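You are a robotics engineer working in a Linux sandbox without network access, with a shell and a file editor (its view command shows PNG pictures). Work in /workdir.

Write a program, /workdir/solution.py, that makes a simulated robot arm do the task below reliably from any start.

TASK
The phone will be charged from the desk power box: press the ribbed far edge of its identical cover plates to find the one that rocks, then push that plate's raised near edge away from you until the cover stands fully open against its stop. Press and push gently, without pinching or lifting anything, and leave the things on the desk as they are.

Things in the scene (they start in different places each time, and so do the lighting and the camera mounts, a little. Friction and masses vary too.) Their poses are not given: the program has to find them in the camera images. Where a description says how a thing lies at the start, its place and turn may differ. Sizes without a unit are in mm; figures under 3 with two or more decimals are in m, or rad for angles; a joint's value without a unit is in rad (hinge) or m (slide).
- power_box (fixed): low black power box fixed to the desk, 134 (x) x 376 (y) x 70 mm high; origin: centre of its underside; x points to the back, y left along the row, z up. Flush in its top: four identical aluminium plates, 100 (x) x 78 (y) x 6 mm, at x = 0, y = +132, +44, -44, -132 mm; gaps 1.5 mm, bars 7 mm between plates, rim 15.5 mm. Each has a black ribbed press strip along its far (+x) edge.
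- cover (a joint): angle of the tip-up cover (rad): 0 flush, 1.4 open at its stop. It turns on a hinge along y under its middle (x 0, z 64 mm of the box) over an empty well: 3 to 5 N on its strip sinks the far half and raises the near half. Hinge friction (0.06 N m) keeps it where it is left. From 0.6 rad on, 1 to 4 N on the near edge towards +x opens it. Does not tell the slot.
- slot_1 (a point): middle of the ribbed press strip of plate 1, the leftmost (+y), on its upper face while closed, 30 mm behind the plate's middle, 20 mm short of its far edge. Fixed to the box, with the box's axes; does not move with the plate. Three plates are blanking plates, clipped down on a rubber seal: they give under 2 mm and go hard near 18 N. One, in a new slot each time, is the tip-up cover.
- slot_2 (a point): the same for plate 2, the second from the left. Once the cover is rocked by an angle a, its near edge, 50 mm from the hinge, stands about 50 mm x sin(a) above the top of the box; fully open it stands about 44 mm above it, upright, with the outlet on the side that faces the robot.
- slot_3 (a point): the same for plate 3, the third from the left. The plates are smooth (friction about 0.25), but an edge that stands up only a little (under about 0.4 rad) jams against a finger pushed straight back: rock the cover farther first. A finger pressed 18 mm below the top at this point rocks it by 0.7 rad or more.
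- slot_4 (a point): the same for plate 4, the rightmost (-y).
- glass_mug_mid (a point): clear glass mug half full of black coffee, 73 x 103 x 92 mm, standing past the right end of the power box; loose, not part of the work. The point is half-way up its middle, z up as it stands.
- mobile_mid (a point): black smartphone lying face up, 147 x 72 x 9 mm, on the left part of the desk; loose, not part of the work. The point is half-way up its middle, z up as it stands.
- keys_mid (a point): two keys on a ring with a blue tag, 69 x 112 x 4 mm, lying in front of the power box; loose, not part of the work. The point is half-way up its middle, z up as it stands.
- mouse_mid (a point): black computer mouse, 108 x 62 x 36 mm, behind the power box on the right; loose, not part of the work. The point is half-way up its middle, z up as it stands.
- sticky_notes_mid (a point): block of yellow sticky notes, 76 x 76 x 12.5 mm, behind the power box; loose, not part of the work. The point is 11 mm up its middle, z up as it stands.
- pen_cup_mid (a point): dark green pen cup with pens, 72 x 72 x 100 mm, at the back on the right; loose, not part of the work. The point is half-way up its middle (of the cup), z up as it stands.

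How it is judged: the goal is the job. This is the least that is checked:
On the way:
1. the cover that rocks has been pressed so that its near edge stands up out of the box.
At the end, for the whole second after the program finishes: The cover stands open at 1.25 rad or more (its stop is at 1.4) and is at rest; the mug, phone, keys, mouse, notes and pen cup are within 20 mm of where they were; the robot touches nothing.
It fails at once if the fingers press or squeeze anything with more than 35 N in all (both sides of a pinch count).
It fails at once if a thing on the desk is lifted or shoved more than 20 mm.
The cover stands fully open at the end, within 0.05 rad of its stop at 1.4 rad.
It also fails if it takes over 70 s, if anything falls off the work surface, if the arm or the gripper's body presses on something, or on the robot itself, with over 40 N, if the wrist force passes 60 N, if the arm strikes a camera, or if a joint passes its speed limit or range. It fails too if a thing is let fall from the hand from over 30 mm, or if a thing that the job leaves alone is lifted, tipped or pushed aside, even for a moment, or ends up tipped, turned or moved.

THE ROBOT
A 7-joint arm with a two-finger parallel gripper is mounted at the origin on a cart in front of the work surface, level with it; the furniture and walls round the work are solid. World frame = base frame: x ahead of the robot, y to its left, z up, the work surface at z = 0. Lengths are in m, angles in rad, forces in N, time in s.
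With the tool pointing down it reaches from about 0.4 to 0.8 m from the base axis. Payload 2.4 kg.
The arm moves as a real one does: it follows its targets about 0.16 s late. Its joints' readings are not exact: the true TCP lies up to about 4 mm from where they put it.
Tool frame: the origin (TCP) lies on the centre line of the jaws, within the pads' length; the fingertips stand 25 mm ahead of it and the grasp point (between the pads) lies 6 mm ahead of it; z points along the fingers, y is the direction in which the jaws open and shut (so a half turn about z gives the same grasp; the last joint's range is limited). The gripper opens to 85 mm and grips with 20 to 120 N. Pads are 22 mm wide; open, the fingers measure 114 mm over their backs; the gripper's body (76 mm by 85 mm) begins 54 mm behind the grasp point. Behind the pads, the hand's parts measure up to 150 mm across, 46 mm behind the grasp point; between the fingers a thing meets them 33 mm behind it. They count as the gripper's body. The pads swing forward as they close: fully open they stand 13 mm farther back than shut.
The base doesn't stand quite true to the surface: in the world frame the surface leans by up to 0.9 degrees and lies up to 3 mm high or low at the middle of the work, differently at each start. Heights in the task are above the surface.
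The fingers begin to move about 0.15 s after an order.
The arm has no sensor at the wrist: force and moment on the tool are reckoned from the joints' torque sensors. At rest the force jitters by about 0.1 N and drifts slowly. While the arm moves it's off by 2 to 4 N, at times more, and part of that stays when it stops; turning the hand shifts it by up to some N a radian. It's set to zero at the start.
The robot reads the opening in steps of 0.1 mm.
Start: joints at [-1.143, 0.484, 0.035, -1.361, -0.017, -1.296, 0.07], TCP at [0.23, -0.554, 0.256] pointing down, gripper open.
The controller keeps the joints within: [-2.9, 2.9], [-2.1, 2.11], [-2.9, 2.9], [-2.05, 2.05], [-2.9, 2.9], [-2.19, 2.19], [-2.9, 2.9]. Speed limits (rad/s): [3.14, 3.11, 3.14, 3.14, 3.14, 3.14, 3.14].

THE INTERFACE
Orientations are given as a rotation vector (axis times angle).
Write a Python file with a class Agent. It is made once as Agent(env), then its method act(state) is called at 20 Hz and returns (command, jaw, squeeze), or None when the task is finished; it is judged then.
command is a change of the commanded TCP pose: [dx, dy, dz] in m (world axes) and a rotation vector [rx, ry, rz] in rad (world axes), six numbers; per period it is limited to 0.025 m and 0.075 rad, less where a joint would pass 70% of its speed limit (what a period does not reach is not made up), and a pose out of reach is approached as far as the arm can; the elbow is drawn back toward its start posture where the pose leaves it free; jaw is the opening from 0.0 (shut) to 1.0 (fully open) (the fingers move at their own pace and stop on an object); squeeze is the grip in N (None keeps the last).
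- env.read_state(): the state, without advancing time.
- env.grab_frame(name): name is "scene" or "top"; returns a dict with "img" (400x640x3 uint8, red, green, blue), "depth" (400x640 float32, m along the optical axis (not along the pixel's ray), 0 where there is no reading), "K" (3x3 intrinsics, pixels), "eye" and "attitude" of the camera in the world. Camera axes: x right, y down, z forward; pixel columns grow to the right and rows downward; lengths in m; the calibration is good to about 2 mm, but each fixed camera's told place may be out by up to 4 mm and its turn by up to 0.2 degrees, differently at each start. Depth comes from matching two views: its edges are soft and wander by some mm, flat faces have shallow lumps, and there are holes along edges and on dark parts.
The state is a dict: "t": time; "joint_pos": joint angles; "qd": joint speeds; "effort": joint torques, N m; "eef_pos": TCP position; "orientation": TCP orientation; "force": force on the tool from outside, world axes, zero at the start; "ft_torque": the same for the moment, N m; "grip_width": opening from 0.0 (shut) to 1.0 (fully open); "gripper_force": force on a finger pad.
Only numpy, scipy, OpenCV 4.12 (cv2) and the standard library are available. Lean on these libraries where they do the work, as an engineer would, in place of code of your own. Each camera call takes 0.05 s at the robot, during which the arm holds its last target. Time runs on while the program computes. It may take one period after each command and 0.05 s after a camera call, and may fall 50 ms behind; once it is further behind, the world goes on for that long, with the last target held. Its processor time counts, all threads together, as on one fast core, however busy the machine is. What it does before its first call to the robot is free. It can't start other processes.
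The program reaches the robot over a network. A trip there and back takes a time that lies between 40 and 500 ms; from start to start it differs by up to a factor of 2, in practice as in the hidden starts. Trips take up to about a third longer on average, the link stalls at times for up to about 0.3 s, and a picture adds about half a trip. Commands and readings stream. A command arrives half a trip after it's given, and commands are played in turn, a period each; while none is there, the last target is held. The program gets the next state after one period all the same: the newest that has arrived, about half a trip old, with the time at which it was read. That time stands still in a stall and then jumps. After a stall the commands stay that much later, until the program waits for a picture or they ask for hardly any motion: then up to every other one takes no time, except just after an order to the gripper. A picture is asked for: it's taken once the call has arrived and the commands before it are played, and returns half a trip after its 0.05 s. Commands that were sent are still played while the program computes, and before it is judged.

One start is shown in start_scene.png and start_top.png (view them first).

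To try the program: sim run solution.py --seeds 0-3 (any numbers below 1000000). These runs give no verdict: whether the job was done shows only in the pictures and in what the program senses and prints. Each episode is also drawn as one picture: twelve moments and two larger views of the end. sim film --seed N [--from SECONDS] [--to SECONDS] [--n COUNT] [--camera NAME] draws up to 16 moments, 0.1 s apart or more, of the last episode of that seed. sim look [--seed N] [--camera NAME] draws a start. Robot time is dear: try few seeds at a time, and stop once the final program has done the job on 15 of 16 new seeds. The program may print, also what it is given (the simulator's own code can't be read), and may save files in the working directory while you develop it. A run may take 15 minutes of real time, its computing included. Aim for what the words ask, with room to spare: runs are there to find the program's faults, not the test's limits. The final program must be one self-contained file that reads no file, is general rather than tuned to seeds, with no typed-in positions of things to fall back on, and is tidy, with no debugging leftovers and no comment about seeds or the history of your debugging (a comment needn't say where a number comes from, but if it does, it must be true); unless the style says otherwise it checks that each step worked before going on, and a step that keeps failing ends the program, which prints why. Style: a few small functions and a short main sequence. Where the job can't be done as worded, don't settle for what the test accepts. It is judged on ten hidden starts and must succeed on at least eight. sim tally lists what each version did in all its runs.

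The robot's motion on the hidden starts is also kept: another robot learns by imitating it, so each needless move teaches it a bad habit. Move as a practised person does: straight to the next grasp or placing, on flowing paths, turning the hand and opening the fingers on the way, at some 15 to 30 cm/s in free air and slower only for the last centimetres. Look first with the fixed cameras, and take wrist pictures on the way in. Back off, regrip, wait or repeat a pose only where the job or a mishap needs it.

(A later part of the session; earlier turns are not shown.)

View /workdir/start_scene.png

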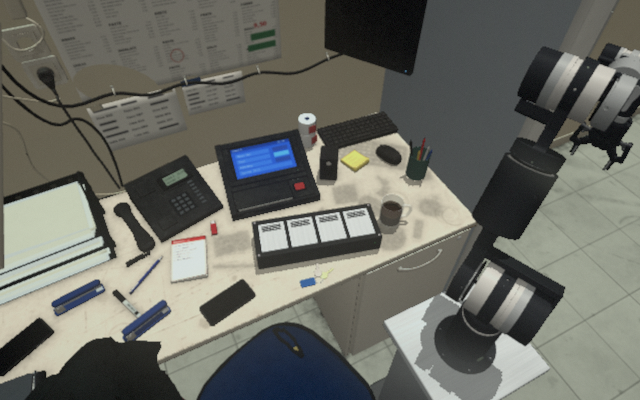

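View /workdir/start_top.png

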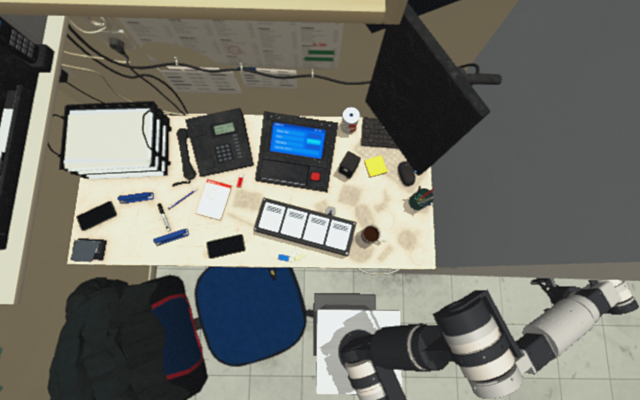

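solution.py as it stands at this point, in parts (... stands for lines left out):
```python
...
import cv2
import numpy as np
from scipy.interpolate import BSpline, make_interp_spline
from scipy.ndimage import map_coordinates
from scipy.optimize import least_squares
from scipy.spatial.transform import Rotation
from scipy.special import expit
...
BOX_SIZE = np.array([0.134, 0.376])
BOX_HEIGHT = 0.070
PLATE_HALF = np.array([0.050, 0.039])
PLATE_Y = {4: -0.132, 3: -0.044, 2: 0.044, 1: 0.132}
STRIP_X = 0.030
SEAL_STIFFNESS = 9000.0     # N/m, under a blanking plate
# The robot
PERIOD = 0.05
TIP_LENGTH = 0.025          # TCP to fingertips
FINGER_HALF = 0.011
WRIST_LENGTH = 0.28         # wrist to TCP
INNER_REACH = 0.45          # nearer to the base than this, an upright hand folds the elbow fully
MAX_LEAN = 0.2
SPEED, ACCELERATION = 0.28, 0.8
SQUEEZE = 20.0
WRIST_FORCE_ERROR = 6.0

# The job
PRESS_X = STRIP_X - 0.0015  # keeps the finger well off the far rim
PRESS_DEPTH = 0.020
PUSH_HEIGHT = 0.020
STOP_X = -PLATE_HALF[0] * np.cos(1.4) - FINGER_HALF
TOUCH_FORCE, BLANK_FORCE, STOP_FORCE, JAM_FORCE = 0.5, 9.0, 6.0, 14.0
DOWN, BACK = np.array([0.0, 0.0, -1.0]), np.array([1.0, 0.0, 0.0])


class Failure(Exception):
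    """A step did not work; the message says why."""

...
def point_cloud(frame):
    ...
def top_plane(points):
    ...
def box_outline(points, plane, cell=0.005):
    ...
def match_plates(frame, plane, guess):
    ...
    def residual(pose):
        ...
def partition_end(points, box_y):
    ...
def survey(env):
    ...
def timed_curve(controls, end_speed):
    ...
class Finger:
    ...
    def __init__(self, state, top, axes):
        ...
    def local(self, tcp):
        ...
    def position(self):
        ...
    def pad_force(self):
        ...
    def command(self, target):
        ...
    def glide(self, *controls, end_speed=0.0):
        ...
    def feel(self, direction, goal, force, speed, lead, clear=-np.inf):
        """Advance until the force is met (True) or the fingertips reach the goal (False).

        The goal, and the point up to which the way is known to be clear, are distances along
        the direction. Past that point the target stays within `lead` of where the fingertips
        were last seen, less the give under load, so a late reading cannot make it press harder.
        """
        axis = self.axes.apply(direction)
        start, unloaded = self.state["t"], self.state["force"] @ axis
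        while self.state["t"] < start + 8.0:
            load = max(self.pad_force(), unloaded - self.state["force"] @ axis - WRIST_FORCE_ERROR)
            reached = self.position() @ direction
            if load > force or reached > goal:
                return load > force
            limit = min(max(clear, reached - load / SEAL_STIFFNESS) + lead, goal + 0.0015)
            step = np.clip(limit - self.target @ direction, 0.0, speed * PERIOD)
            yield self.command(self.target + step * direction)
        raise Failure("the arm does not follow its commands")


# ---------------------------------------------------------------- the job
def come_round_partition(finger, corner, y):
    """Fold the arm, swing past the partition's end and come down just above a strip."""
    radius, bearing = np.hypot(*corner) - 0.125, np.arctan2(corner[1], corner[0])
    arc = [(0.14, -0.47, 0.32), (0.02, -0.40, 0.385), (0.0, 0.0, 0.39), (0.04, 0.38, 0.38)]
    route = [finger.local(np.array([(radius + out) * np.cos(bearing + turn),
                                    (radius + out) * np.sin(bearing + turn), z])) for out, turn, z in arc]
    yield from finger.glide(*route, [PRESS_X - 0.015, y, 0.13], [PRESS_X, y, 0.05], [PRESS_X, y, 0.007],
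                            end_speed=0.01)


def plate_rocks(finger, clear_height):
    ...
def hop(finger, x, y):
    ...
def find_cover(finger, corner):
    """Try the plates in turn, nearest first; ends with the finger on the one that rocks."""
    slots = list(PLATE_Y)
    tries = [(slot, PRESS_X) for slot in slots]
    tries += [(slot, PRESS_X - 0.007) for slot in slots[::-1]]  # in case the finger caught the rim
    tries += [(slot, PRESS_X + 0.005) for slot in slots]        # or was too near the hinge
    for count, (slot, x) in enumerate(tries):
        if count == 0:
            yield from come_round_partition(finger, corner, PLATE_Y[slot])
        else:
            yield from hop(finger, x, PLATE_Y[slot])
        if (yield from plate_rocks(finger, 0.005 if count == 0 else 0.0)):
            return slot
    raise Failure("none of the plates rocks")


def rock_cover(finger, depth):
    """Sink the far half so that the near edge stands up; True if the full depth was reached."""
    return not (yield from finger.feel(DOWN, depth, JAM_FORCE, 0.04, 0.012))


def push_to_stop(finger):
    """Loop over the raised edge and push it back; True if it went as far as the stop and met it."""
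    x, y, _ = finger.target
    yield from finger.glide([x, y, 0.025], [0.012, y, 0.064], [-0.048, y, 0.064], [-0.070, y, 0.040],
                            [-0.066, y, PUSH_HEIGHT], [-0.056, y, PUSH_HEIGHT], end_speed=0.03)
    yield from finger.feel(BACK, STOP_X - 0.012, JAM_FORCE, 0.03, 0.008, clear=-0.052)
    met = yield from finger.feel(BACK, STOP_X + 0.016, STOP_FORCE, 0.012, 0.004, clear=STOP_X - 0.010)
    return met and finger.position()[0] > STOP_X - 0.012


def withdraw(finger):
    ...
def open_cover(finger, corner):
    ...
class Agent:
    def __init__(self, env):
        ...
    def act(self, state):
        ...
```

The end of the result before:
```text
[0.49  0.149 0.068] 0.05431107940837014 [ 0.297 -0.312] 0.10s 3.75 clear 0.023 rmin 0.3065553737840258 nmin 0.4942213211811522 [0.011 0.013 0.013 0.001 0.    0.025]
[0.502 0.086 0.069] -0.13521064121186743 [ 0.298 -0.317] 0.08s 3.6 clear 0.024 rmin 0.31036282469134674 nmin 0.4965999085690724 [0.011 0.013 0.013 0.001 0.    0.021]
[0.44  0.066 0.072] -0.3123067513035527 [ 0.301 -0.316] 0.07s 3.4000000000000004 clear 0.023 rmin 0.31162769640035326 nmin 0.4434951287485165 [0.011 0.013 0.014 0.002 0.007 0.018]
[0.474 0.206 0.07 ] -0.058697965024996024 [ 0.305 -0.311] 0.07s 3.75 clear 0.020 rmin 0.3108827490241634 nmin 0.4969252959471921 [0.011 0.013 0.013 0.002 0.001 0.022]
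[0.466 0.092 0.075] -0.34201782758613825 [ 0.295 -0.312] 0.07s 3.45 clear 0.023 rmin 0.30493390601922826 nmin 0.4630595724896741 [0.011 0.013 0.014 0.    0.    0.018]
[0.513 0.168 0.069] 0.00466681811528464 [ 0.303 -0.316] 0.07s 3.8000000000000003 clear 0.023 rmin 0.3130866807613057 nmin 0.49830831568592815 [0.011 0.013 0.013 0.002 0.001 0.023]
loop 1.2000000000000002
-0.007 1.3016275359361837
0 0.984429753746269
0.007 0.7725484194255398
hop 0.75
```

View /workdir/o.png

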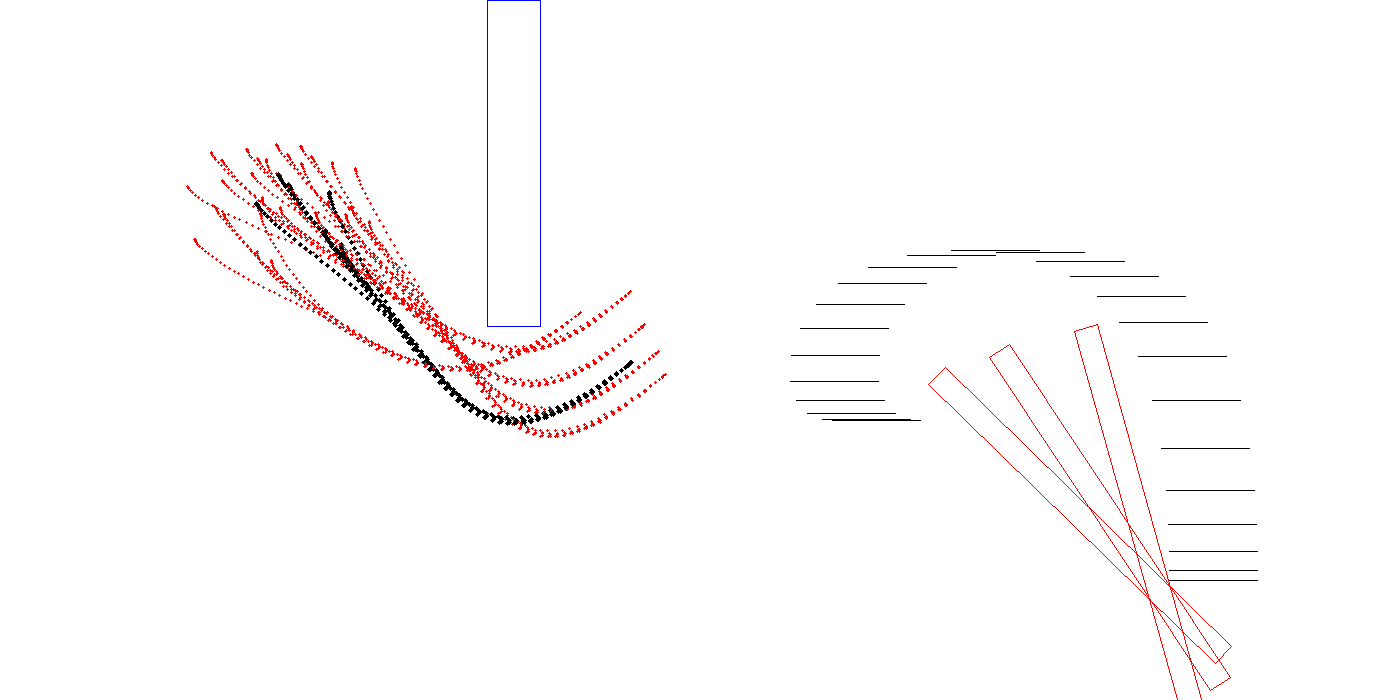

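```bash
cd /workdir; python - <<'E'
s=open('solution.py').read()
s=s.replace("np.hypot(*corner) - 0.125","np.hypot(*corner) - 0.155")
s=s.replace("[(0.14, -0.47, 0.32), (0.02, -0.40, 0.385), (0.0, 0.0, 0.39), (0.04, 0.38, 0.38)]","[(0.16, -0.50, 0.33), (0.02, -0.44, 0.40), (0.0, 0.0, 0.41), (0.05, 0.42, 0.39)]")
a=s.index("        axis = self.axes.apply(direction)"); b=s.index("            step = np.clip(limit")
s=s[:a]+'''        axis = self.axes.apply(direction)
        deadline, unloaded = self.state["t"] + 8.0, None
        while self.state["t"] < deadline:
            limit = clear + lead
            # A reading from off this line still belongs to the move before.
            if np.linalg.norm(np.cross(self.position() - self.target, direction)) < 0.005:
                wrist = self.state["force"] @ axis
                unloaded = wrist if unloaded is None else unloaded
                load = max(self.pad_force(), unloaded - wrist - WRIST_FORCE_ERROR)
                reached = self.position() @ direction
                if load > force or reached > goal:
                    return load > force
                limit = min(max(limit, reached + lead - load / SEAL_STIFFNESS), goal + 0.0015)
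'''+s[b:]
s=s.replace('''    raise Failure("none of the plates rocks")''','''    yield from finger.glide([*finger.target[:2], 0.030])
    raise Failure("none of the plates rocks")''')
open('solution.py','w').write(s)
E
OMP_NUM_THREADS=1 python off.py
cat > logtail.py <<'E'

import pickle as _p, time as _t
_Agent=Agent
class Agent(_Agent):
    log=None
    def act(s,st):
        if s.log is None: s.log=[]
        r=_Agent.act(s,st); f=s.finger
        g=s.job; names=[]
        while g is not None and hasattr(g,'gi_code'): names.append(g.gi_code.co_name); g=g.gi_yieldfrom
        s.log.append(('/'.join(names[-2:]),f.target.copy(),f.position(),f.axes.inv().apply(st['force']),st,f.origin.copy()))
        if r is None:
            fn='data/log%d.pkl'%_t.time_ns(); _p.dump((s.log,f.axes.as_matrix(),[s.env.grab_frame(n) for n in('top','scene')]),open(fn,'wb'))
            print(fn,'box',s.log[0][5].round(3),round(f.box_yaw,2),'dz %.1f'%((f.origin-s.log[0][5])[2]*1e3))
            prev=None;pk=0;out=[]
            for n,c,p,F,t,o in s.log:
                if n!=prev: out.append([n,t['t'],0,None]); prev=n
                if 2*t['gripper_force']>out[-1][2]: out[-1][2:]=2*t['gripper_force'],(p*1e3).round(1)
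            print('\n'.join('  %-30s %.2f %.1f %s'%tuple(o) for o in out))
        return r
E
cat solution.py logtail.py > dbg.py; sim run dbg.py --seeds 0-2
```

```text
[0.49  0.149 0.068] 0.05431107940837014 [ 0.297 -0.312] 0.11s 3.9000000000000004 clear 0.026 rmin 0.2765949357227237 nmin 0.49071233664625047 [0.011 0.013 0.013 0.001 0.    0.024]
[0.502 0.086 0.069] -0.13521064121186743 [ 0.298 -0.317] 0.08s 3.75 clear 0.027 rmin 0.2803839144628893 nmin 0.4928791082905057 [0.011 0.013 0.013 0.001 0.    0.02 ]
[0.44  0.066 0.072] -0.3123067513035527 [ 0.301 -0.316] 0.09s 3.5500000000000003 clear 0.027 rmin 0.28163691626396026 nmin 0.4434951287485165 [0.011 0.013 0.014 0.002 0.007 0.018]
[0.474 0.206 0.07 ] -0.058697965024996024 [ 0.305 -0.311] 0.08s 3.9000000000000004 clear 0.024 rmin 0.28086395694864574 nmin 0.4931611512166047 [0.011 0.013 0.013 0.002 0.001 0.021]
[0.466 0.092 0.075] -0.34201782758613825 [ 0.295 -0.312] 0.08s 3.6500000000000004 clear 0.026 rmin 0.2750664159225542 nmin 0.4630595724896741 [0.011 0.013 0.014 0.    0.    0.017]
[0.513 0.168 0.069] 0.00466681811528464 [ 0.303 -0.316] 0.08s 3.95 clear 0.026 rmin 0.2830745003472836 nmin 0.4944237224748245 [0.011 0.013 0.013 0.002 0.001 0.022]
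loop 1.2000000000000002
-0.007 1.3016275359361837
0 0.984429753746269
0.007 0.7725484194255398
hop 0.75
seed 0: ran (14.06 s)
  peaks (forces smoothed over 0.04 s; joint_speed as a share of its limit): {'wrist_N': 13.85, 'joint_speed': 0.21}
  printed:
    The cover in slot 3 stands open against its stop.
    data/log1799224811393841824.pkl box [0.44  0.066 0.097] -0.31 dz 0.9
      come_round_partition/glide     0.00 0.0 None
      plate_rocks/feel               3.95 9.0 [  28.8 -132.3   -1.1]
      hop/glide                      5.20 13.5 [  28.8 -132.3   -1.7]
      plate_rocks/feel               5.95 3.6 [ 29.3 -44.8  -2. ]
      rock_cover/feel                6.75 4.3 [ 29.4 -44.3  -4.6]
      push_to_stop/glide             7.55 3.5 [ 28.5 -44.1 -21.1]
      push_to_stop/feel              8.80 4.1 [-16.1 -44.3  20.3]
      withdraw/glide                 11.55 12.6 [-15.8 -44.3  20.2]
      open_cover/withdraw            12.10 0.0 None
      open_cover                     12.25 0.0 None
seed 1: ran (16.89 s)
  peaks (forces smoothed over 0.04 s; joint_speed as a share of its limit): {'wrist_N': 12.71, 'joint_speed': 0.2}
  printed:
    The cover in slot 1 stands open against its stop.
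    data/log1799224813593621962.pkl box [0.49  0.149 0.093] 0.05 dz 2.1
      come_round_partition/glide     0.00 0.0 None
      plate_rocks/feel               4.31 7.3 [  28.5 -132.4   -0.8]
      hop/glide                      5.31 12.1 [  28.5 -132.4   -1.4]
      plate_rocks/feel               6.06 7.5 [ 28.7 -45.1  -0.9]
      hop/glide                      6.71 10.9 [ 28.7 -45.1  -1.3]
      plate_rocks/feel               7.46 8.4 [28.8 42.9 -1. ]
      hop/glide                      8.16 10.5 [28.8 42.9 -1.3]
      plate_rocks/feel               8.91 3.1 [ 29.2 131.   -1.9]
      rock_cover/feel                9.76 3.5 [ 29.1 131.7  -4.3]
      push_to_stop/glide             10.56 3.1 [ 28.3 131.7 -20.9]
      push_to_stop/feel              11.81 5.5 [-19.2 131.7  20.2]
      withdraw/glide                 14.36 11.6 [-19.  131.7  19.8]
      open_cover/withdraw            14.91 0.0 None
      open_cover                     15.06 0.0 None
seed 2: ran (17.09 s)
  peaks (forces smoothed over 0.04 s; joint_speed as a share of its limit): {'wrist_N': 12.62, 'joint_speed': 0.2}
  printed:
    The cover in slot 2 stands open against its stop.
    data/log1799224813615317014.pkl box [0.474 0.206 0.095] -0.06 dz -0.1
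      come_round_partition/glide     0.00 0.0 None
      plate_rocks/feel               4.35 8.5 [  28.6 -132.3   -1.1]
      hop/glide                      5.95 10.1 [  28.6 -132.3   -1.3]
      plate_rocks/feel               6.70 8.9 [ 28.9 -44.9  -1.1]
      hop/glide                      7.95 9.1 [ 28.9 -44.9  -1.1]
      plate_rocks/feel               8.70 3.2 [29.1 43.3 -1.8]
      rock_cover/feel                9.70 3.6 [29.2 43.8 -4.7]
      push_to_stop/glide             10.60 3.1 [ 28.4  43.6 -20.5]
      push_to_stop/feel              11.85 5.7 [-19.3  43.6  20.8]
      withdraw/glide                 14.50 11.8 [-19.1  43.6  20.4]
      open_cover/withdraw            15.05 0.0 None
      open_cover                     15.20 0.0 None
seed 0 drawn, picture: /workdir/pics/film_10_0.png
seed 1 drawn, picture: /workdir/pics/film_10_1.png
seed 2 drawn, picture: /workdir/pics/film_10_2.png
3 run
```

View /workdir/pics/film_10_1.png

```bash
cd /workdir; cat > an2.py <<'E'
import pickle,numpy as np,sys
np.set_printoptions(precision=1,suppress=True,linewidth=190)
log,B,fr=pickle.load(open(sys.argv[1],'rb')); k=int(sys.argv[2]); t0=float(sys.argv[3]) if len(sys.argv)>3 else 0; t1=float(sys.argv[4]) if len(sys.argv)>4 else 99
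for n,c,p,F,st,o in log[::k]:
    if t0<=st['t']<=t1: print(n[:14].ljust(14),'%.2f'%st['t'],c*1e3,p*1e3,F,'%.1f'%(2*st['gripper_force']),np.array2string(st['joint_pos'][:4],precision=2))
E
python an2.py data/log1799224811393841824.pkl 2;  python an2.py data/log1799224813615317014.pkl 1 6.6 8.2
```

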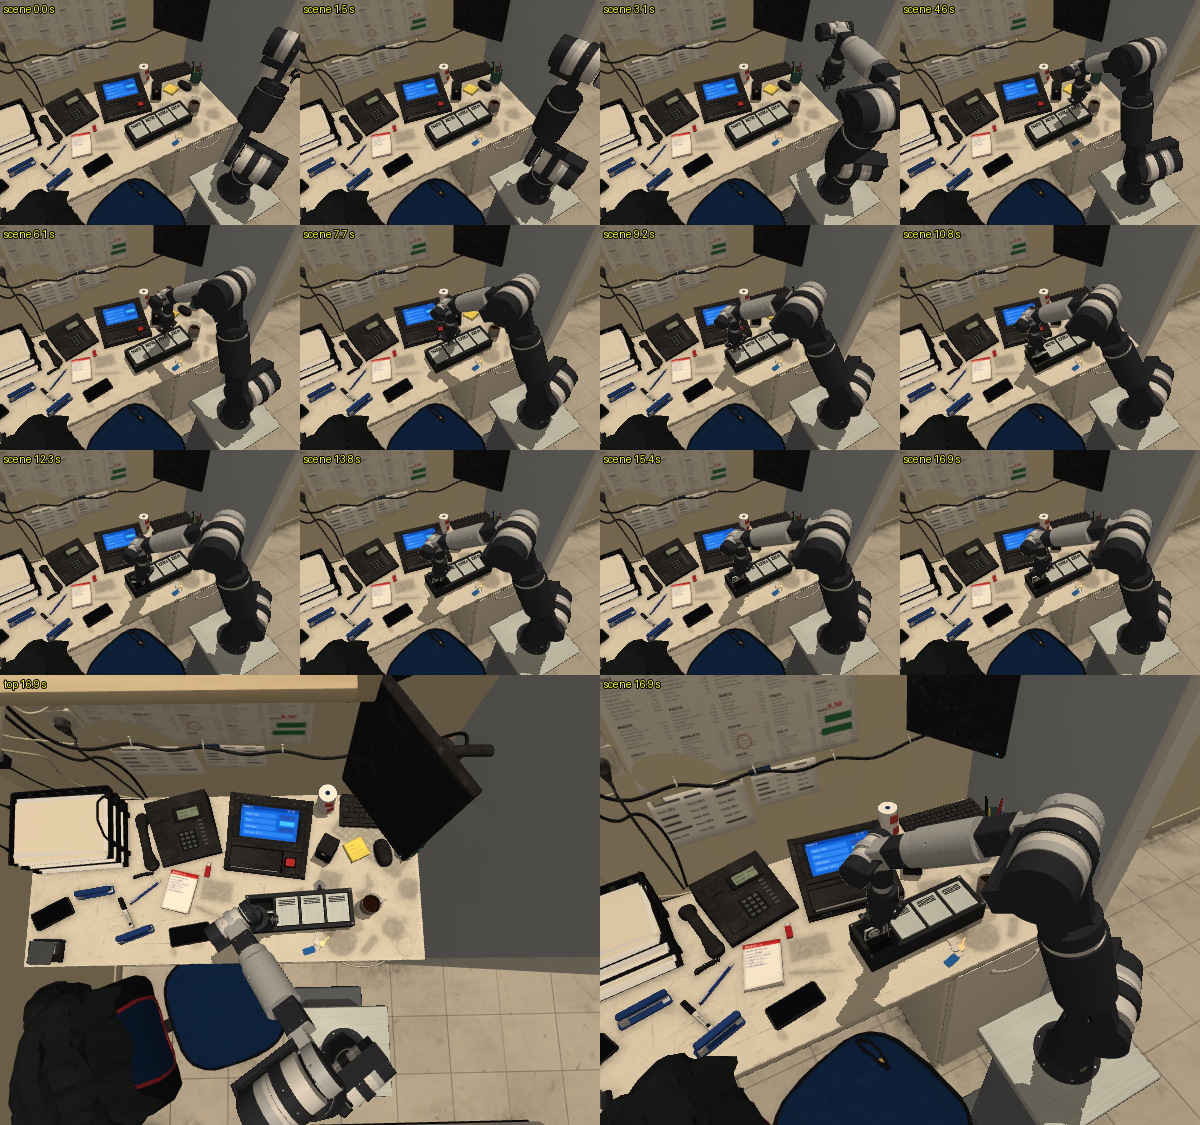

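```text
come_round_par 0.00 [ -11.6 -650.7  167.4] [  -9.2 -652.1  166.3] [0. 0. 0.] 0.0 [-1.14  0.48  0.04 -1.36]
come_round_par 0.50 [ -16.4 -647.9  169.8] [  -9.2 -652.1  166.3] [ 0.  -0.1  0. ] 0.0 [-1.14  0.48  0.04 -1.36]
come_round_par 0.60 [ -28.9 -640.5  175.9] [  -9.2 -652.1  166.4] [ 0.3 -0.4 -0.3] 0.0 [-1.14  0.48  0.04 -1.36]
come_round_par 0.70 [ -47.3 -629.   185.2] [ -10.6 -650.7  167.6] [ 0.2 -0.3 -0.4] 0.0 [-1.14  0.48  0.04 -1.37]
come_round_par 0.80 [ -68.5 -615.   196.3] [ -15.7 -647.3  170. ] [ 0.3  0.7 -0.5] 0.0 [-1.14  0.46  0.03 -1.38]
come_round_par 0.90 [ -89.2 -600.2  207.5] [ -27.1 -640.7  175.2] [ 0.7  0.4 -0.7] 0.0 [-1.15  0.44  0.03 -1.41]
come_round_par 1.00 [-109.2 -584.5  218.9] [ -43.8 -630.8  184. ] [ 0.8  0.5 -1.5] 0.0 [-1.15  0.39  0.02 -1.46]
come_round_par 1.10 [-128.3 -567.8  230.4] [ -63.8 -617.9  194.9] [-0.4 -0.3 -1.2] 0.0 [-1.15  0.34  0.   -1.51]
come_round_par 1.20 [-146.1 -549.9  242.1] [ -84.4 -603.5  206.5] [-0.2  1.1 -1.4] 0.0 [-1.15  0.28 -0.01 -1.55]
come_round_par 1.30 [-162.2 -530.5  253.9] [-104.7 -588.3  218. ] [-1.5 -1.   0.9] 0.0 [-1.15  0.22 -0.02 -1.6 ]
come_round_par 1.40 [-175.9 -509.4  265.7] [-124.5 -572.1  229.5] [-2.   1.5 -2.3] 0.0 [-1.15  0.16 -0.03 -1.64]
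come_round_par 1.50 [-186.4 -486.3  277.2] [-142.5 -554.3  241.1] [-1.9  0.9 -1.3] 0.0 [-1.15  0.1  -0.04 -1.68]
come_round_par 1.60 [-192.6 -461.5  288. ] [-158.4 -534.8  252.8] [-2.2  1.2 -1.8] 0.0 [-1.14  0.04 -0.05 -1.71]
come_round_par 1.70 [-194.1 -435.4  297.5] [-172.5 -513.9  264.5] [-3.  -0.5 -1.5] 0.0 [-1.12 -0.02 -0.06 -1.74]
come_round_par 1.80 [-190.6 -408.9  304.9] [-183.8 -491.4  275.9] [-1.4 -0.6 -1.8] 0.0 [-1.1  -0.08 -0.06 -1.77]
come_round_par 1.90 [-181.8 -382.9  309.7] [-191.2 -467.2  286.7] [-1.9 -0.4 -1.6] 0.0 [-1.08 -0.14 -0.05 -1.8 ]
come_round_par 2.00 [-169.  -358.3  311.9] [-193.6 -441.8  296.3] [-3.   0.9 -2.5] 0.0 [-1.05 -0.2  -0.03 -1.82]
come_round_par 2.10 [-153.9 -335.   311.9] [-191.  -415.9  304.1] [-4.4 -0.7 -2.6] 0.0 [-1.01 -0.24 -0.   -1.84]
come_round_par 2.20 [-137.8 -312.3  310.3] [-183.3 -390.2  309.4] [-4.6  0.7 -1.4] 0.0 [-0.98 -0.28  0.03 -1.85]
come_round_par 2.30 [-121.5 -290.   306.7] [-171.5 -365.6  312.2] [-6.2  0.4 -0.8] 0.0 [-0.94 -0.3   0.07 -1.86]
come_round_par 2.40 [-105.1 -268.5  300.2] [-157.1 -342.2  312.7] [-4.6 -0.7 -2.6] 0.0 [-0.9  -0.31  0.12 -1.86]
come_round_par 2.50 [ -89.  -248.1  290.3] [-142.1 -319.2  311.6] [-3.4 -1.5 -2.6] 0.0 [-0.86 -0.31  0.16 -1.87]
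come_round_par 2.60 [ -73.6 -229.3  276.7] [-125.9 -297.   308.7] [-3.2 -0.8 -1.1] 0.0 [-0.82 -0.31  0.19 -1.87]
come_round_par 2.70 [ -59.3 -212.4  259.9] [-109.5 -275.6  302.9] [-4.4 -1.6 -1.7] 0.0 [-0.78 -0.3   0.23 -1.88]
come_round_par 2.80 [ -46.1 -197.3  240.7] [ -93.3 -255.2  293.7] [-4.2 -1.8 -0.8] 0.0 [-0.73 -0.28  0.26 -1.88]
come_round_par 2.90 [ -33.7 -183.6  219.8] [ -77.6 -236.2  281. ] [-3.5 -1.3 -0.4] 0.0 [-0.69 -0.25  0.29 -1.89]
come_round_par 3.00 [ -22.2 -171.3  197.7] [ -63.  -218.3  264.9] [-3.9 -0.7 -1.2] 0.0 [-0.65 -0.22  0.31 -1.91]
come_round_par 3.10 [ -11.3 -160.4  174.5] [ -49.4 -202.9  246.5] [-3.2 -0.6 -1.2] 0.0 [-0.61 -0.19  0.33 -1.93]
come_round_par 3.20 [  -1.3 -150.9  150.3] [ -36.8 -188.9  226.1] [-4.7 -2.4 -0.7] 0.0 [-0.57 -0.15  0.34 -1.95]
come_round_par 3.30 [   7.9 -143.2  125.2] [ -24.9 -176.4  204.4] [-5.7 -1.7 -0.8] 0.0 [-0.53 -0.1   0.35 -1.97]
come_round_par 3.40 [  15.9 -137.5   99.2] [ -13.8 -165.2  181.6] [-6.7 -2.6  0. ] 0.0 [-0.5  -0.06  0.35 -1.98]
come_round_par 3.50 [  22.2 -134.    72.3] [  -3.3 -154.4  157.7] [-7.5 -0.7  0.3] 0.0 [-0.46 -0.01  0.35 -2.  ]
come_round_par 3.60 [  26.4 -132.4   45.5] [   6.2 -146.1  132.9] [-6.2 -2.5 -1.8] 0.0 [-0.42  0.04  0.33 -2.01]
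come_round_par 3.70 [  28.1 -132.    24.8] [  14.5 -139.9  107.1] [-5.8 -1.9 -1.4] 0.0 [-0.37  0.1   0.3  -2.02]
come_round_par 3.80 [  28.5 -132.    12. ] [  21.1 -135.5   80.4] [-5.5 -3.4 -0.6] 0.0 [-0.31  0.16  0.25 -2.03]
come_round_par 3.90 [  28.5 -132.     7. ] [  25.3 -133.7   54.2] [-5.6 -3.1 -1. ] 0.0 [-0.25  0.22  0.19 -2.04]
plate_rocks/fe 4.00 [  28.5 -132.     6. ] [  27.1 -133.9   32.5] [-7.7 -2.  -0.6] 0.0 [-0.21  0.27  0.14 -2.04]
plate_rocks/fe 4.10 [  28.5 -132.     5. ] [  27.4 -133.3   17.8] [-6.8 -1.8 -1.3] 0.0 [-0.18  0.3   0.12 -2.04]
plate_rocks/fe 4.20 [  28.5 -132.     4. ] [  27.  -133.1   10.2] [-6.6 -1.3 -0.8] 0.0 [-0.17  0.32  0.1  -2.04]
plate_rocks/fe 4.30 [  28.5 -132.     3. ] [  27.9 -132.9    7.8] [-5.3 -1.6 -1. ] 0.0 [-0.17  0.33  0.09 -2.03]
plate_rocks/fe 4.40 [  28.5 -132.     2. ] [  28.7 -132.6    6.8] [-6.2 -2.1 -1.5] 0.0 [-0.16  0.33  0.09 -2.03]
plate_rocks/fe 4.50 [  28.5 -132.     2. ] [  28.8 -132.5    5.5] [-5.5 -2.2 -1. ] 0.0 [-0.15  0.34  0.08 -2.03]
plate_rocks/fe 4.60 [  28.5 -132.     1.3] [  28.7 -132.4    4.1] [-5.7 -2.2 -0.9] 0.0 [-0.15  0.34  0.07 -2.03]
plate_rocks/fe 4.70 [  28.5 -132.     0.3] [  28.7 -132.4    3. ] [-6.4 -2.2 -0.8] 0.0 [-0.14  0.35  0.06 -2.03]
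plate_rocks/fe 4.80 [  28.5 -132.    -0.5] [  28.7 -132.3    2.5] [-6.2 -2.4 -1. ] 0.0 [-0.13  0.35  0.06 -2.02]
plate_rocks/fe 4.90 [  28.5 -132.    -1.2] [  28.7 -132.3    1.8] [-6.2 -2.4 -1.1] 0.0 [-0.13  0.35  0.05 -2.02]
plate_rocks/fe 5.00 [  28.5 -132.    -3. ] [  28.7 -132.3   -0.3] [-7.1 -2.4  1.9] 3.0 [-0.12  0.35  0.05 -2.02]
plate_rocks/fe 5.10 [  28.5 -132.    -3.1] [  28.8 -132.3   -0.9] [-8.  -2.5  6.1] 7.2 [-0.12  0.36  0.04 -2.02]
hop/glide      5.20 [  28.5 -132.    -2.2] [  28.8 -132.3   -1.3] [-9.3 -2.6  9.7] 10.7 [-0.11  0.36  0.04 -2.02]
hop/glide      5.30 [  28.5 -129.1    4.2] [  28.8 -132.3   -1.6] [-9.7 -2.3 12. ] 13.0 [-0.11  0.36  0.03 -2.02]
hop/glide      5.40 [  28.5 -117.6   11.3] [  28.8 -132.3   -1.7] [-10.2  -2.5  12. ] 13.0 [-0.11  0.36  0.03 -2.02]
hop/glide      5.50 [ 28.5 -97.3  15.7] [  28.8 -132.2   -1.1] [-8.7 -4.8  6.6] 8.3 [-0.1   0.36  0.02 -2.02]
hop/glide      5.60 [ 28.5 -72.5  15.6] [  28.7 -129.3    2.5] [-6.9 -3.9 -1.7] 0.0 [-0.09  0.35  0.02 -2.02]
hop/glide      5.70 [ 28.5 -54.5  11.6] [  28.7 -118.6    9. ] [-5.8 -4.9 -2.2] 0.0 [-0.06  0.34  0.01 -2.01]
hop/glide      5.80 [ 28.5 -45.3   5.2] [  29.  -101.1   14.3] [-6.8 -3.2 -1.3] 0.0 [-0.02  0.33  0.01 -2.01]
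hop/glide      5.90 [ 28.5 -44.    1. ] [ 29.8 -79.   16.1] [-5.4 -3.6 -0.3] 0.0 [ 0.02  0.34  0.02 -1.99]
plate_rocks/fe 6.00 [ 28.5 -44.   -0. ] [ 29.3 -60.1  13.4] [-5.4 -1.5 -0.8] 0.0 [ 0.05  0.35  0.02 -1.98]
plate_rocks/fe 6.10 [ 28.5 -44.   -1. ] [ 28.9 -49.2   7.7] [-6.4 -0.7 -2.3] 0.0 [ 0.08  0.36  0.03 -1.98]
plate_rocks/fe 6.20 [ 28.5 -44.   -2. ] [ 28.  -44.8   2.7] [-5.2 -1.5 -2. ] 0.0 [ 0.09  0.37  0.03 -1.98]
plate_rocks/fe 6.30 [ 28.5 -44.   -3. ] [ 28.3 -44.6   0.7] [-5.4 -2.1 -2.2] 0.0 [ 0.09  0.38  0.02 -1.98]
plate_rocks/fe 6.40 [ 28.5 -44.   -3.2] [ 28.8 -44.8  -0.2] [-5.  -2.1 -1.7] 0.0 [ 0.09  0.38  0.02 -1.98]
plate_rocks/fe 6.50 [ 28.5 -44.   -3.3] [ 29.  -44.8  -0.7] [-5.7 -2.2  1.9] 3.2 [ 0.1   0.38  0.01 -1.98]
plate_rocks/fe 6.60 [ 28.5 -44.   -3.5] [ 29.2 -44.8  -1.5] [-5.  -2.9  2.2] 3.5 [ 0.1   0.39  0.01 -1.98]
plate_rocks/fe 6.70 [ 28.5 -44.   -3.5] [ 29.3 -44.8  -2. ] [-4.6 -2.9  2.1] 3.6 [ 0.11  0.39  0.   -1.98]
rock_cover/fee 6.80 [ 28.5 -44.   -7.5] [ 29.3 -44.7  -2.5] [-4.5 -3.1  2.3] 3.8 [ 0.11  0.39 -0.   -1.98]
rock_cover/fee 6.90 [ 28.5 -44.  -11.5] [ 29.2 -44.5  -2.8] [-4.4 -3.1  2.4] 3.8 [ 0.11  0.39 -0.   -1.98]
rock_cover/fee 7.00 [ 28.5 -44.  -15. ] [ 29.2 -44.4  -3.5] [-4.9 -3.3  2.5] 4.2 [ 0.11  0.39 -0.01 -1.97]
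rock_cover/fee 7.10 [ 28.5 -44.  -17.6] [ 29.5 -44.1  -6.1] [-6.5 -3.3  2.9] 4.2 [ 0.12  0.4  -0.01 -1.97]
rock_cover/fee 7.20 [ 28.5 -44.  -21.4] [ 29.7 -43.7  -9.9] [-5.8 -1.6  3.1] 4.0 [ 0.12  0.41 -0.01 -1.98]
rock_cover/fee 7.30 [ 28.5 -44.  -21.5] [ 29.2 -43.6 -13.7] [-4.4 -1.9  1.9] 3.5 [ 0.12  0.41 -0.02 -1.98]
rock_cover/fee 7.40 [ 28.5 -44.  -21.5] [ 29.2 -43.6 -16.8] [-3.8 -2.2  2.4] 3.6 [ 0.13  0.42 -0.02 -1.98]
rock_cover/fee 7.50 [ 28.5 -44.  -21.5] [ 29.1 -43.8 -19.7] [-2.7 -1.9  1.5] 3.3 [ 0.13  0.43 -0.02 -1.98]
push_to_stop/g 7.60 [ 28.5 -44.  -17.7] [ 28.8 -44.  -20.9] [-2.6 -1.1  0.9] 2.9 [ 0.13  0.43 -0.03 -1.98]
push_to_stop/g 7.70 [ 28.2 -44.   -6.2] [ 28.6 -44.  -21.2] [-2.3 -0.4  0.6] 2.9 [ 0.13  0.43 -0.03 -1.98]
push_to_stop/g 7.80 [ 26.4 -44.   12.8] [ 28.5 -44.1 -21.1] [-0.6  0.3 -0.9] 3.5 [ 0.14  0.43 -0.03 -1.98]
push_to_stop/g 7.90 [ 20.5 -44.   35.8] [ 27.1 -45.  -18.6] [-3.3 -1.  -2.4] 0.5 [ 0.14  0.43 -0.04 -1.98]
push_to_stop/g 8.00 [ 10.4 -44.   50.8] [ 25.7 -45.5  -8.7] [-5.2 -2.2 -2. ] 0.0 [ 0.14  0.41 -0.04 -1.97]
push_to_stop/g 8.10 [ -4.9 -44.   59.7] [ 24.6 -45.1   9. ] [-4.3 -0.7 -1.6] 0.0 [ 0.15  0.38 -0.04 -1.96]
push_to_stop/g 8.20 [-26.  -44.   62.5] [ 20.3 -44.5  29.8] [-5.  -2.9 -0.1] 0.0 [ 0.16  0.33 -0.05 -1.96]
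push_to_stop/g 8.30 [-46.8 -44.   58.2] [ 12.7 -43.6  47.2] [-5.7 -3.3  0.9] 0.0 [ 0.17  0.29 -0.06 -1.96]
push_to_stop/g 8.40 [-60.  -44.   48.9] [ -2.3 -44.   57.8] [-7.2 -3.3  0.5] 0.0 [ 0.19  0.25 -0.07 -1.98]
push_to_stop/g 8.50 [-66. -44.  36.] [-22.  -44.   61.8] [-5.  -1.7  0.3] 0.0 [ 0.2   0.24 -0.07 -1.99]
push_to_stop/g 8.60 [-64.8 -44.   24.8] [-40.3 -44.3  59.6] [-5.3 -3.7 -0.5] 0.0 [ 0.2   0.24 -0.07 -1.99]
push_to_stop/g 8.70 [-58.4 -44.   20.2] [-54.  -43.8  51.7] [-6.8 -3.   1.3] 0.0 [ 0.2   0.25 -0.07 -2.  ]
push_to_stop/f 8.80 [-54.5 -44.   20. ] [-62.3 -43.7  39.2] [-5.7 -2.3  0. ] 0.0 [ 0.21  0.28 -0.07 -2.01]
push_to_stop/f 8.90 [-51.5 -44.   20. ] [-63.9 -44.8  28. ] [-6.5 -2.5 -0.1] 0.0 [ 0.21  0.3  -0.08 -2.02]
push_to_stop/f 9.00 [-48.5 -44.   20. ] [-61.3 -44.8  21.6] [-7.  -3.9  0.7] 0.0 [ 0.21  0.32 -0.08 -2.01]
push_to_stop/f 9.10 [-45.5 -44.   20. ] [-56.2 -44.   20.2] [-7.1 -4.3 -0. ] 0.0 [ 0.21  0.33 -0.08 -2.  ]
push_to_stop/f 9.20 [-44. -44.  20.] [-52.5 -43.6  20.3] [-6.8 -4.1  0.9] 0.0 [ 0.21  0.33 -0.09 -2.  ]
push_to_stop/f 9.30 [-41.4 -44.   20. ] [-49.3 -44.1  20.5] [-6.7 -3.9  1.5] 0.0 [ 0.21  0.33 -0.09 -2.  ]
push_to_stop/f 9.40 [-38.4 -44.   20. ] [-46.1 -44.5  20.6] [-6.1 -3.3  0.4] 0.0 [ 0.21  0.33 -0.09 -2.  ]
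push_to_stop/f 9.50 [-35.8 -44.   20. ] [-43.8 -44.7  20.6] [-6.2 -3.4 -0.3] 0.0 [ 0.21  0.33 -0.09 -2.  ]
push_to_stop/f 9.60 [-33.4 -44.   20. ] [-41.4 -44.7  20.5] [-6.5 -4.1  0.3] 0.0 [ 0.21  0.33 -0.09 -1.99]
push_to_stop/f 9.70 [-30.6 -44.   20. ] [-38.6 -44.6  20.4] [-6.1 -5.   0.1] 0.0 [ 0.21  0.33 -0.09 -1.99]
push_to_stop/f 9.80 [-30. -44.  20.] [-36.1 -44.5  20.4] [-5.8 -4.9  0.2] 0.0 [ 0.21  0.34 -0.09 -1.99]
push_to_stop/f 9.90 [-30. -44.  20.] [-33.8 -44.4  20.4] [-7.8 -4.8  2.2] 2.4 [ 0.21  0.34 -0.1  -1.99]
push_to_stop/f 10.00 [-30. -44.  20.] [-32.1 -44.4  20.3] [-8.2 -5.9  2.5] 2.5 [ 0.21  0.34 -0.1  -1.99]
push_to_stop/f 10.10 [-28.8 -44.   20. ] [-30.6 -44.3  20.3] [-8.3 -4.9  2.8] 2.1 [ 0.21  0.34 -0.1  -1.99]
push_to_stop/f 10.20 [-27.6 -44.   20. ] [-30.1 -44.3  20.3] [-8.  -4.8  2.3] 2.0 [ 0.21  0.34 -0.1  -1.99]
push_to_stop/f 10.30 [-26.4 -44.   20. ] [-29.7 -44.3  20.3] [-7.7 -4.7  2.5] 2.1 [ 0.21  0.34 -0.1  -1.99]
push_to_stop/f 10.40 [-25.2 -44.   20. ] [-28.8 -44.3  20.3] [-8.  -4.3  2.4] 2.0 [ 0.21  0.34 -0.1  -1.99]
push_to_stop/f 10.50 [-24. -44.  20.] [-27.6 -44.3  20.4] [-8.  -3.6  2.2] 1.9 [ 0.21  0.34 -0.1  -1.99]
push_to_stop/f 10.60 [-22.8 -44.   20. ] [-26.4 -44.3  20.4] [-7.8 -3.6  2.4] 1.8 [ 0.21  0.34 -0.1  -1.99]
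push_to_stop/f 10.70 [-21.6 -44.   20. ] [-25.2 -44.3  20.4] [-7.4 -3.5  2.2] 1.8 [ 0.21  0.34 -0.1  -1.99]
push_to_stop/f 10.80 [-20.4 -44.   20. ] [-24.  -44.3  20.4] [-7.8 -3.6  2.3] 1.7 [ 0.22  0.34 -0.1  -1.99]
push_to_stop/f 10.90 [-19.2 -44.   20. ] [-22.8 -44.3  20.4] [-7.9 -3.1  2.7] 1.6 [ 0.22  0.34 -0.1  -1.99]
push_to_stop/f 11.00 [-18. -44.  20.] [-21.6 -44.3  20.4] [-7.5 -2.9  1.3] 1.6 [ 0.22  0.34 -0.1  -1.99]
push_to_stop/f 11.10 [-16.8 -44.   20. ] [-20.4 -44.3  20.4] [-7.8 -3.8  1.2] 1.5 [ 0.22  0.34 -0.1  -1.99]
push_to_stop/f 11.20 [-15.6 -44.   20. ] [-19.2 -44.3  20.4] [-8.1 -3.6  0.6] 1.5 [ 0.22  0.34 -0.1  -1.99]
push_to_stop/f 11.30 [-14.4 -44.   20. ] [-18.  -44.3  20.4] [-8.7 -4.   0.5] 1.4 [ 0.22  0.34 -0.1  -1.99]
push_to_stop/f 11.40 [-13.2 -44.   20. ] [-16.8 -44.3  20.4] [-8.9 -3.9  0.5] 1.4 [ 0.22  0.34 -0.11 -1.99]
push_to_stop/f 11.50 [-12.6 -44.   20. ] [-16.1 -44.3  20.3] [-11.5  -3.4   0.8] 4.1 [ 0.22  0.34 -0.11 -1.99]
withdraw/glide 11.60 [-16.3 -44.   20.3] [-16.  -44.3  20.3] [-15.7  -3.3   3.1] 8.6 [ 0.22  0.34 -0.11 -1.99]
withdraw/glide 11.70 [-25.6 -44.   24.8] [-15.8 -44.3  20.2] [-19.   -3.2   4.5] 12.2 [ 0.22  0.34 -0.11 -1.99]
withdraw/glide 11.80 [-33.4 -44.   37.4] [-15.8 -44.3  20.2] [-19.   -3.4   4.9] 12.5 [ 0.22  0.34 -0.11 -1.99]
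withdraw/glide 11.90 [-36.7 -44.   51.7] [-16.5 -44.5  20.5] [-5.5 -3.5 -1.5] 0.0 [ 0.22  0.34 -0.11 -1.99]
withdraw/glide 12.00 [-37.5 -44.   59.1] [-23.  -45.3  24.5] [-5.5 -3.8 -2.3] 0.0 [ 0.22  0.33 -0.11 -1.99]
open_cover/wit 12.10 [-37.6 -44.   60. ] [-29.9 -45.   35.1] [-5.8 -3.7 -1.1] 0.0 [ 0.23  0.3  -0.11 -1.99]
open_cover/wit 12.20 [-37.6 -44.   60. ] [-34.4 -44.   47.9] [-6.2 -2.4 -1. ] 0.0 [ 0.23  0.27 -0.11 -1.99]
hop/glide      6.60 [ 28.5 -44.1   2.4] [ 29.8 -95.   16.3] [-1.7  0.1 -0. ] 0.0 [ 0.16  0.43  0.16 -1.85]
hop/glide      6.65 [ 28.5 -44.    1. ] [ 30.1 -83.7  17.3] [-0.7  1.7  0.7] 0.0 [ 0.18  0.44  0.16 -1.84]
plate_rocks/fe 6.70 [ 28.5 -44.    0.5] [ 30.1 -72.9  16.9] [ 0.7  0.3 -0.6] 0.0 [ 0.2   0.44  0.16 -1.83]
plate_rocks/fe 6.75 [ 28.5 -44.    0. ] [ 29.8 -63.   15.4] [ 1.9  1.7 -0.4] 0.0 [ 0.22  0.45  0.16 -1.82]
plate_rocks/fe 6.80 [ 28.5 -44.   -0.5] [ 29.1 -55.1  13. ] [ 1.8  0.9 -0.9] 0.0 [ 0.23  0.46  0.16 -1.81]
plate_rocks/fe 6.85 [ 28.5 -44.   -1. ] [ 28.6 -49.3   9.9] [1.4 1.5 0.3] 0.0 [ 0.24  0.47  0.16 -1.81]
plate_rocks/fe 6.90 [ 28.5 -44.   -1.5] [ 28.2 -46.2   6.7] [ 0.8  2.  -0.3] 0.0 [ 0.25  0.47  0.16 -1.81]
plate_rocks/fe 6.95 [ 28.5 -44.   -2. ] [ 27.9 -45.1   4.2] [ 0.3  2.  -0.3] 0.0 [ 0.26  0.48  0.15 -1.81]
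plate_rocks/fe 7.00 [ 28.5 -44.   -2.5] [ 28.  -45.1   2.5] [0.2 1.3 0.4] 0.0 [ 0.26  0.48  0.15 -1.81]
plate_rocks/fe 7.05 [ 28.5 -44.   -3. ] [ 28.3 -45.3   1.6] [0.1 0.7 0.7] 0.0 [ 0.26  0.48  0.15 -1.81]
plate_rocks/fe 7.10 [ 28.5 -44.   -3. ] [ 28.5 -45.3   1.1] [-0.4  0.7  0.5] 0.0 [ 0.27  0.49  0.14 -1.81]
plate_rocks/fe 7.15 [ 28.5 -44.   -3. ] [ 28.7 -45.3   0.7] [-0.2  1.3  1. ] 0.0 [ 0.27  0.49  0.14 -1.81]
plate_rocks/fe 7.20 [ 28.5 -44.   -3. ] [ 28.8 -45.2   0.2] [-0.8  1.   1. ] 0.0 [ 0.27  0.49  0.13 -1.81]
plate_rocks/fe 7.25 [ 28.5 -44.   -3.2] [ 28.9 -45.1  -0.2] [-1.2  1.1  0.7] 0.0 [ 0.27  0.49  0.13 -1.8 ]
plate_rocks/fe 7.30 [ 28.5 -44.   -3. ] [ 28.9 -45.   -0.3] [-1.1  0.9  3.1] 2.4 [ 0.28  0.49  0.13 -1.8 ]
plate_rocks/fe 7.35 [ 28.5 -44.   -3. ] [ 28.9 -45.   -0.6] [-2.   1.1  5.5] 4.8 [ 0.28  0.49  0.13 -1.8 ]
plate_rocks/fe 7.40 [ 28.5 -44.   -3.1] [ 28.9 -45.   -0.7] [-2.4  0.7  6.7] 5.8 [ 0.28  0.49  0.12 -1.8 ]
plate_rocks/fe 7.45 [ 28.5 -44.   -3.1] [ 28.9 -44.9  -0.8] [-2.4  0.7  7. ] 6.3 [ 0.28  0.49  0.12 -1.8 ]
plate_rocks/fe 7.50 [ 28.5 -44.   -3.1] [ 28.9 -44.9  -0.8] [-2.7  0.5  7.6] 6.7 [ 0.29  0.49  0.12 -1.8 ]
plate_rocks/fe 7.55 [ 28.5 -44.   -3.1] [ 28.9 -44.9  -0.9] [-2.9  0.5  8.3] 7.3 [ 0.29  0.49  0.11 -1.8 ]
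plate_rocks/fe 7.60 [ 28.5 -44.   -3.1] [ 28.9 -44.9  -1. ] [-3.1  0.6  8.9] 8.0 [ 0.29  0.49  0.11 -1.8 ]
plate_rocks/fe 7.65 [ 28.5 -44.   -3.1] [ 28.9 -44.9  -1. ] [-3.3  0.3  9.2] 8.5 [ 0.29  0.5   0.11 -1.8 ]
plate_rocks/fe 7.70 [ 28.5 -44.   -3.1] [ 28.9 -44.9  -1.1] [-3.2  0.6  9.3] 8.7 [ 0.3  0.5  0.1 -1.8]
plate_rocks/fe 7.75 [ 28.5 -44.   -3.1] [ 28.9 -44.9  -1.1] [-3.5  0.4  9.4] 8.8 [ 0.3  0.5  0.1 -1.8]
plate_rocks/fe 7.80 [ 28.5 -44.   -3.1] [ 28.9 -44.9  -1.1] [-3.4  0.4  9.6] 8.8 [ 0.3  0.5  0.1 -1.8]
plate_rocks/fe 7.85 [ 28.5 -44.   -3.1] [ 28.9 -44.9  -1.1] [-3.4  0.5  9.6] 8.9 [ 0.3  0.5  0.1 -1.8]
plate_rocks/fe 7.90 [ 28.5 -44.   -3.1] [ 28.9 -44.9  -1.1] [-3.8  0.4  9.5] 8.9 [ 0.3   0.5   0.09 -1.8 ]
hop/glide      7.95 [ 28.5 -44.   -2.2] [ 28.9 -44.9  -1.1] [-3.6  0.4  9.8] 9.0 [ 0.31  0.5   0.09 -1.8 ]
hop/glide      8.00 [ 28.5 -43.4   0.4] [ 28.9 -44.9  -1.1] [-3.4  0.2  9.7] 9.1 [ 0.31  0.5   0.09 -1.79]
hop/glide      8.05 [ 28.5 -41.1   4.2] [ 28.9 -44.9  -1.1] [-3.7  0.2  9.9] 9.1 [ 0.31  0.5   0.09 -1.79]
hop/glide      8.10 [ 28.5 -36.6   8. ] [ 28.9 -44.9  -1.1] [-3.7  0.1 10.1] 9.1 [ 0.31  0.5   0.08 -1.79]
hop/glide      8.15 [ 28.5 -29.6  11.3] [ 28.9 -44.9  -1.1] [-3.6  0.3  9.9] 9.1 [ 0.31  0.5   0.08 -1.79]
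hop/glide      8.20 [ 28.5 -20.5  13.9] [ 28.9 -44.9  -1.1] [-3.8  0.1  8.6] 7.8 [ 0.31  0.5   0.08 -1.79]
```

```bash
cd /workdir; python - <<'E'
s=open('solution.py').read()
a=s.index("    def feel("); b=s.index('        raise Failure("the arm does not')
s=s[:a]+'''    def feel(self, direction, goal, force, speed, lead, clear=-np.inf, end=np.inf):
        """Advance until the force is met (True) or the fingertips pass the goal (False).

        `goal`, `clear` (the way is free up to there) and `end` (of the target's travel) are
        distances along the direction. Past `clear` the target only creeps once it is `lead`
        ahead of where the fingertips were last seen, so late readings cannot make it press hard.
        """
        axis = self.axes.apply(direction)
        deadline, unloaded = self.state["t"] + 8.0, None
        while self.state["t"] < deadline:
            limit, least = clear + lead, 0.0
            # A reading from off this line still belongs to the move before.
            if np.linalg.norm(np.cross(self.position() - self.target, direction)) < 0.005:
                wrist = self.state["force"] @ axis
                unloaded = wrist if unloaded is None else unloaded
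                load = max(self.pad_force(), unloaded - wrist - WRIST_FORCE_ERROR)
                reached = self.position() @ direction
                if load > force or reached > goal:
                    return load > force
                limit, least = max(limit, reached + lead - load / SEAL_STIFFNESS), CREEP * PERIOD
            step = np.clip(min(limit, end) - self.target @ direction, least, speed * PERIOD)
            yield self.command(self.target + step * direction)
'''+s[b:]
s=s.replace("SPEED, ACCELERATION = 0.28, 0.8","SPEED, CREEP, ACCELERATION = 0.28, 0.001, 0.8")
s=s.replace("0.5, 9.0, 6.0, 14.0","0.5, 8.0, 6.0, 14.0")
s=s.replace("finger.feel(DOWN, depth, JAM_FORCE, 0.04, 0.012))","finger.feel(DOWN, depth - 0.002, JAM_FORCE, 0.04, 0.012, end=depth))")
s=s.replace("PRESS_DEPTH = 0.020","PRESS_DEPTH = 0.021")
s=s.replace("finger.feel(BACK, STOP_X - 0.012, JAM_FORCE, 0.03, 0.008, clear=-0.052)","finger.feel(BACK, STOP_X - 0.016, JAM_FORCE, 0.03, 0.008, clear=-0.052)")
s=s.replace("0.012, 0.004, clear=STOP_X - 0.010)","0.012, 0.004, clear=STOP_X - 0.008)")
open('solution.py','w').write(s)
E
cat solution.py logtail.py > dbg.py; sim run dbg.py --seeds 3-5
```

```text
seed 3: ran (14.43 s)
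  peaks (forces smoothed over 0.04 s; joint_speed as a share of its limit): {'wrist_N': 12.9, 'joint_speed': 0.2}
  printed:
    The cover in slot 3 stands open against its stop.
    data/log1799224877016671699.pkl box [0.502 0.086 0.094] -0.14 dz -2.4
      come_round_partition/glide     0.00 0.0 None
      plate_rocks/feel               4.22 7.0 [  28.6 -132.3   -0.9]
      hop/glide                      5.97 12.5 [  28.6 -132.3   -1.6]
      plate_rocks/feel               6.72 2.9 [ 29.  -45.1  -1.8]
      rock_cover/feel                7.47 3.6 [ 29.3 -44.4  -6. ]
      push_to_stop/glide             8.27 3.1 [ 28.3 -44.1 -21. ]
      push_to_stop/feel              9.52 4.8 [-19.8 -44.3  20.2]
      withdraw/glide                 11.82 11.5 [-19.5 -44.4  19.7]
      open_cover/withdraw            12.37 0.0 None
      open_cover                     12.52 0.0 None
seed 4: ran (14.97 s, 0.06 s of it while the program computed)
  peaks (forces smoothed over 0.04 s; joint_speed as a share of its limit): {'wrist_N': 14.6, 'joint_speed': 0.2}
  printed:
    The cover in slot 2 stands open against its stop.
    data/log1799224878159056322.pkl box [0.466 0.092 0.1  ] -0.34 dz -1.1
      come_round_partition/glide     0.00 0.0 None
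      plate_rocks/feel               4.07 6.1 [  28.5 -132.    -0.7]
      hop/glide                      5.32 14.5 [  28.5 -132.    -1.7]
      plate_rocks/feel               6.07 5.6 [ 28.6 -44.7  -0.7]
      hop/glide                      6.62 12.9 [ 28.7 -44.7  -1.5]
      plate_rocks/feel               7.37 4.0 [29.1 43.4 -2. ]
      rock_cover/feel                8.07 4.9 [29.4 43.7 -4.7]
      push_to_stop/glide             8.77 3.7 [ 28.3  44.2 -21.1]
      push_to_stop/feel              10.02 4.8 [-14.6  43.9  19.9]
      withdraw/glide                 12.57 11.3 [-14.4  43.9  19.5]
      open_cover/withdraw            13.12 0.0 None
      open_cover                     13.22 0.0 None
seed 5: ran (12.6 s)
  peaks (forces smoothed over 0.04 s; joint_speed as a share of its limit): {'wrist_N': 11.7, 'joint_speed': 0.2}
  printed:
    The cover in slot 4 stands open against its stop.
    data/log1799224875962711439.pkl box [0.513 0.168 0.094] 0.0 dz 0.7
      come_round_partition/glide     0.00 0.0 None
      plate_rocks/feel               4.33 3.0 [  28.9 -132.3   -1.8]
      rock_cover/feel                5.92 4.1 [  29.3 -132.3   -6.9]
      push_to_stop/glide             6.67 3.0 [  28.3 -132.3  -20.3]
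      push_to_stop/feel              7.92 5.2 [ -18.7 -132.4   20.8]
      withdraw/glide                 10.18 10.9 [ -18.4 -132.4   20.3]
      open_cover/withdraw            10.72 0.0 None
      open_cover                     10.82 0.0 None
seed 3 drawn, picture: /workdir/pics/film_13_3.png
seed 4 drawn, picture: /workdir/pics/film_13_4.png
seed 5 drawn, picture: /workdir/pics/film_13_5.png
3 run
```

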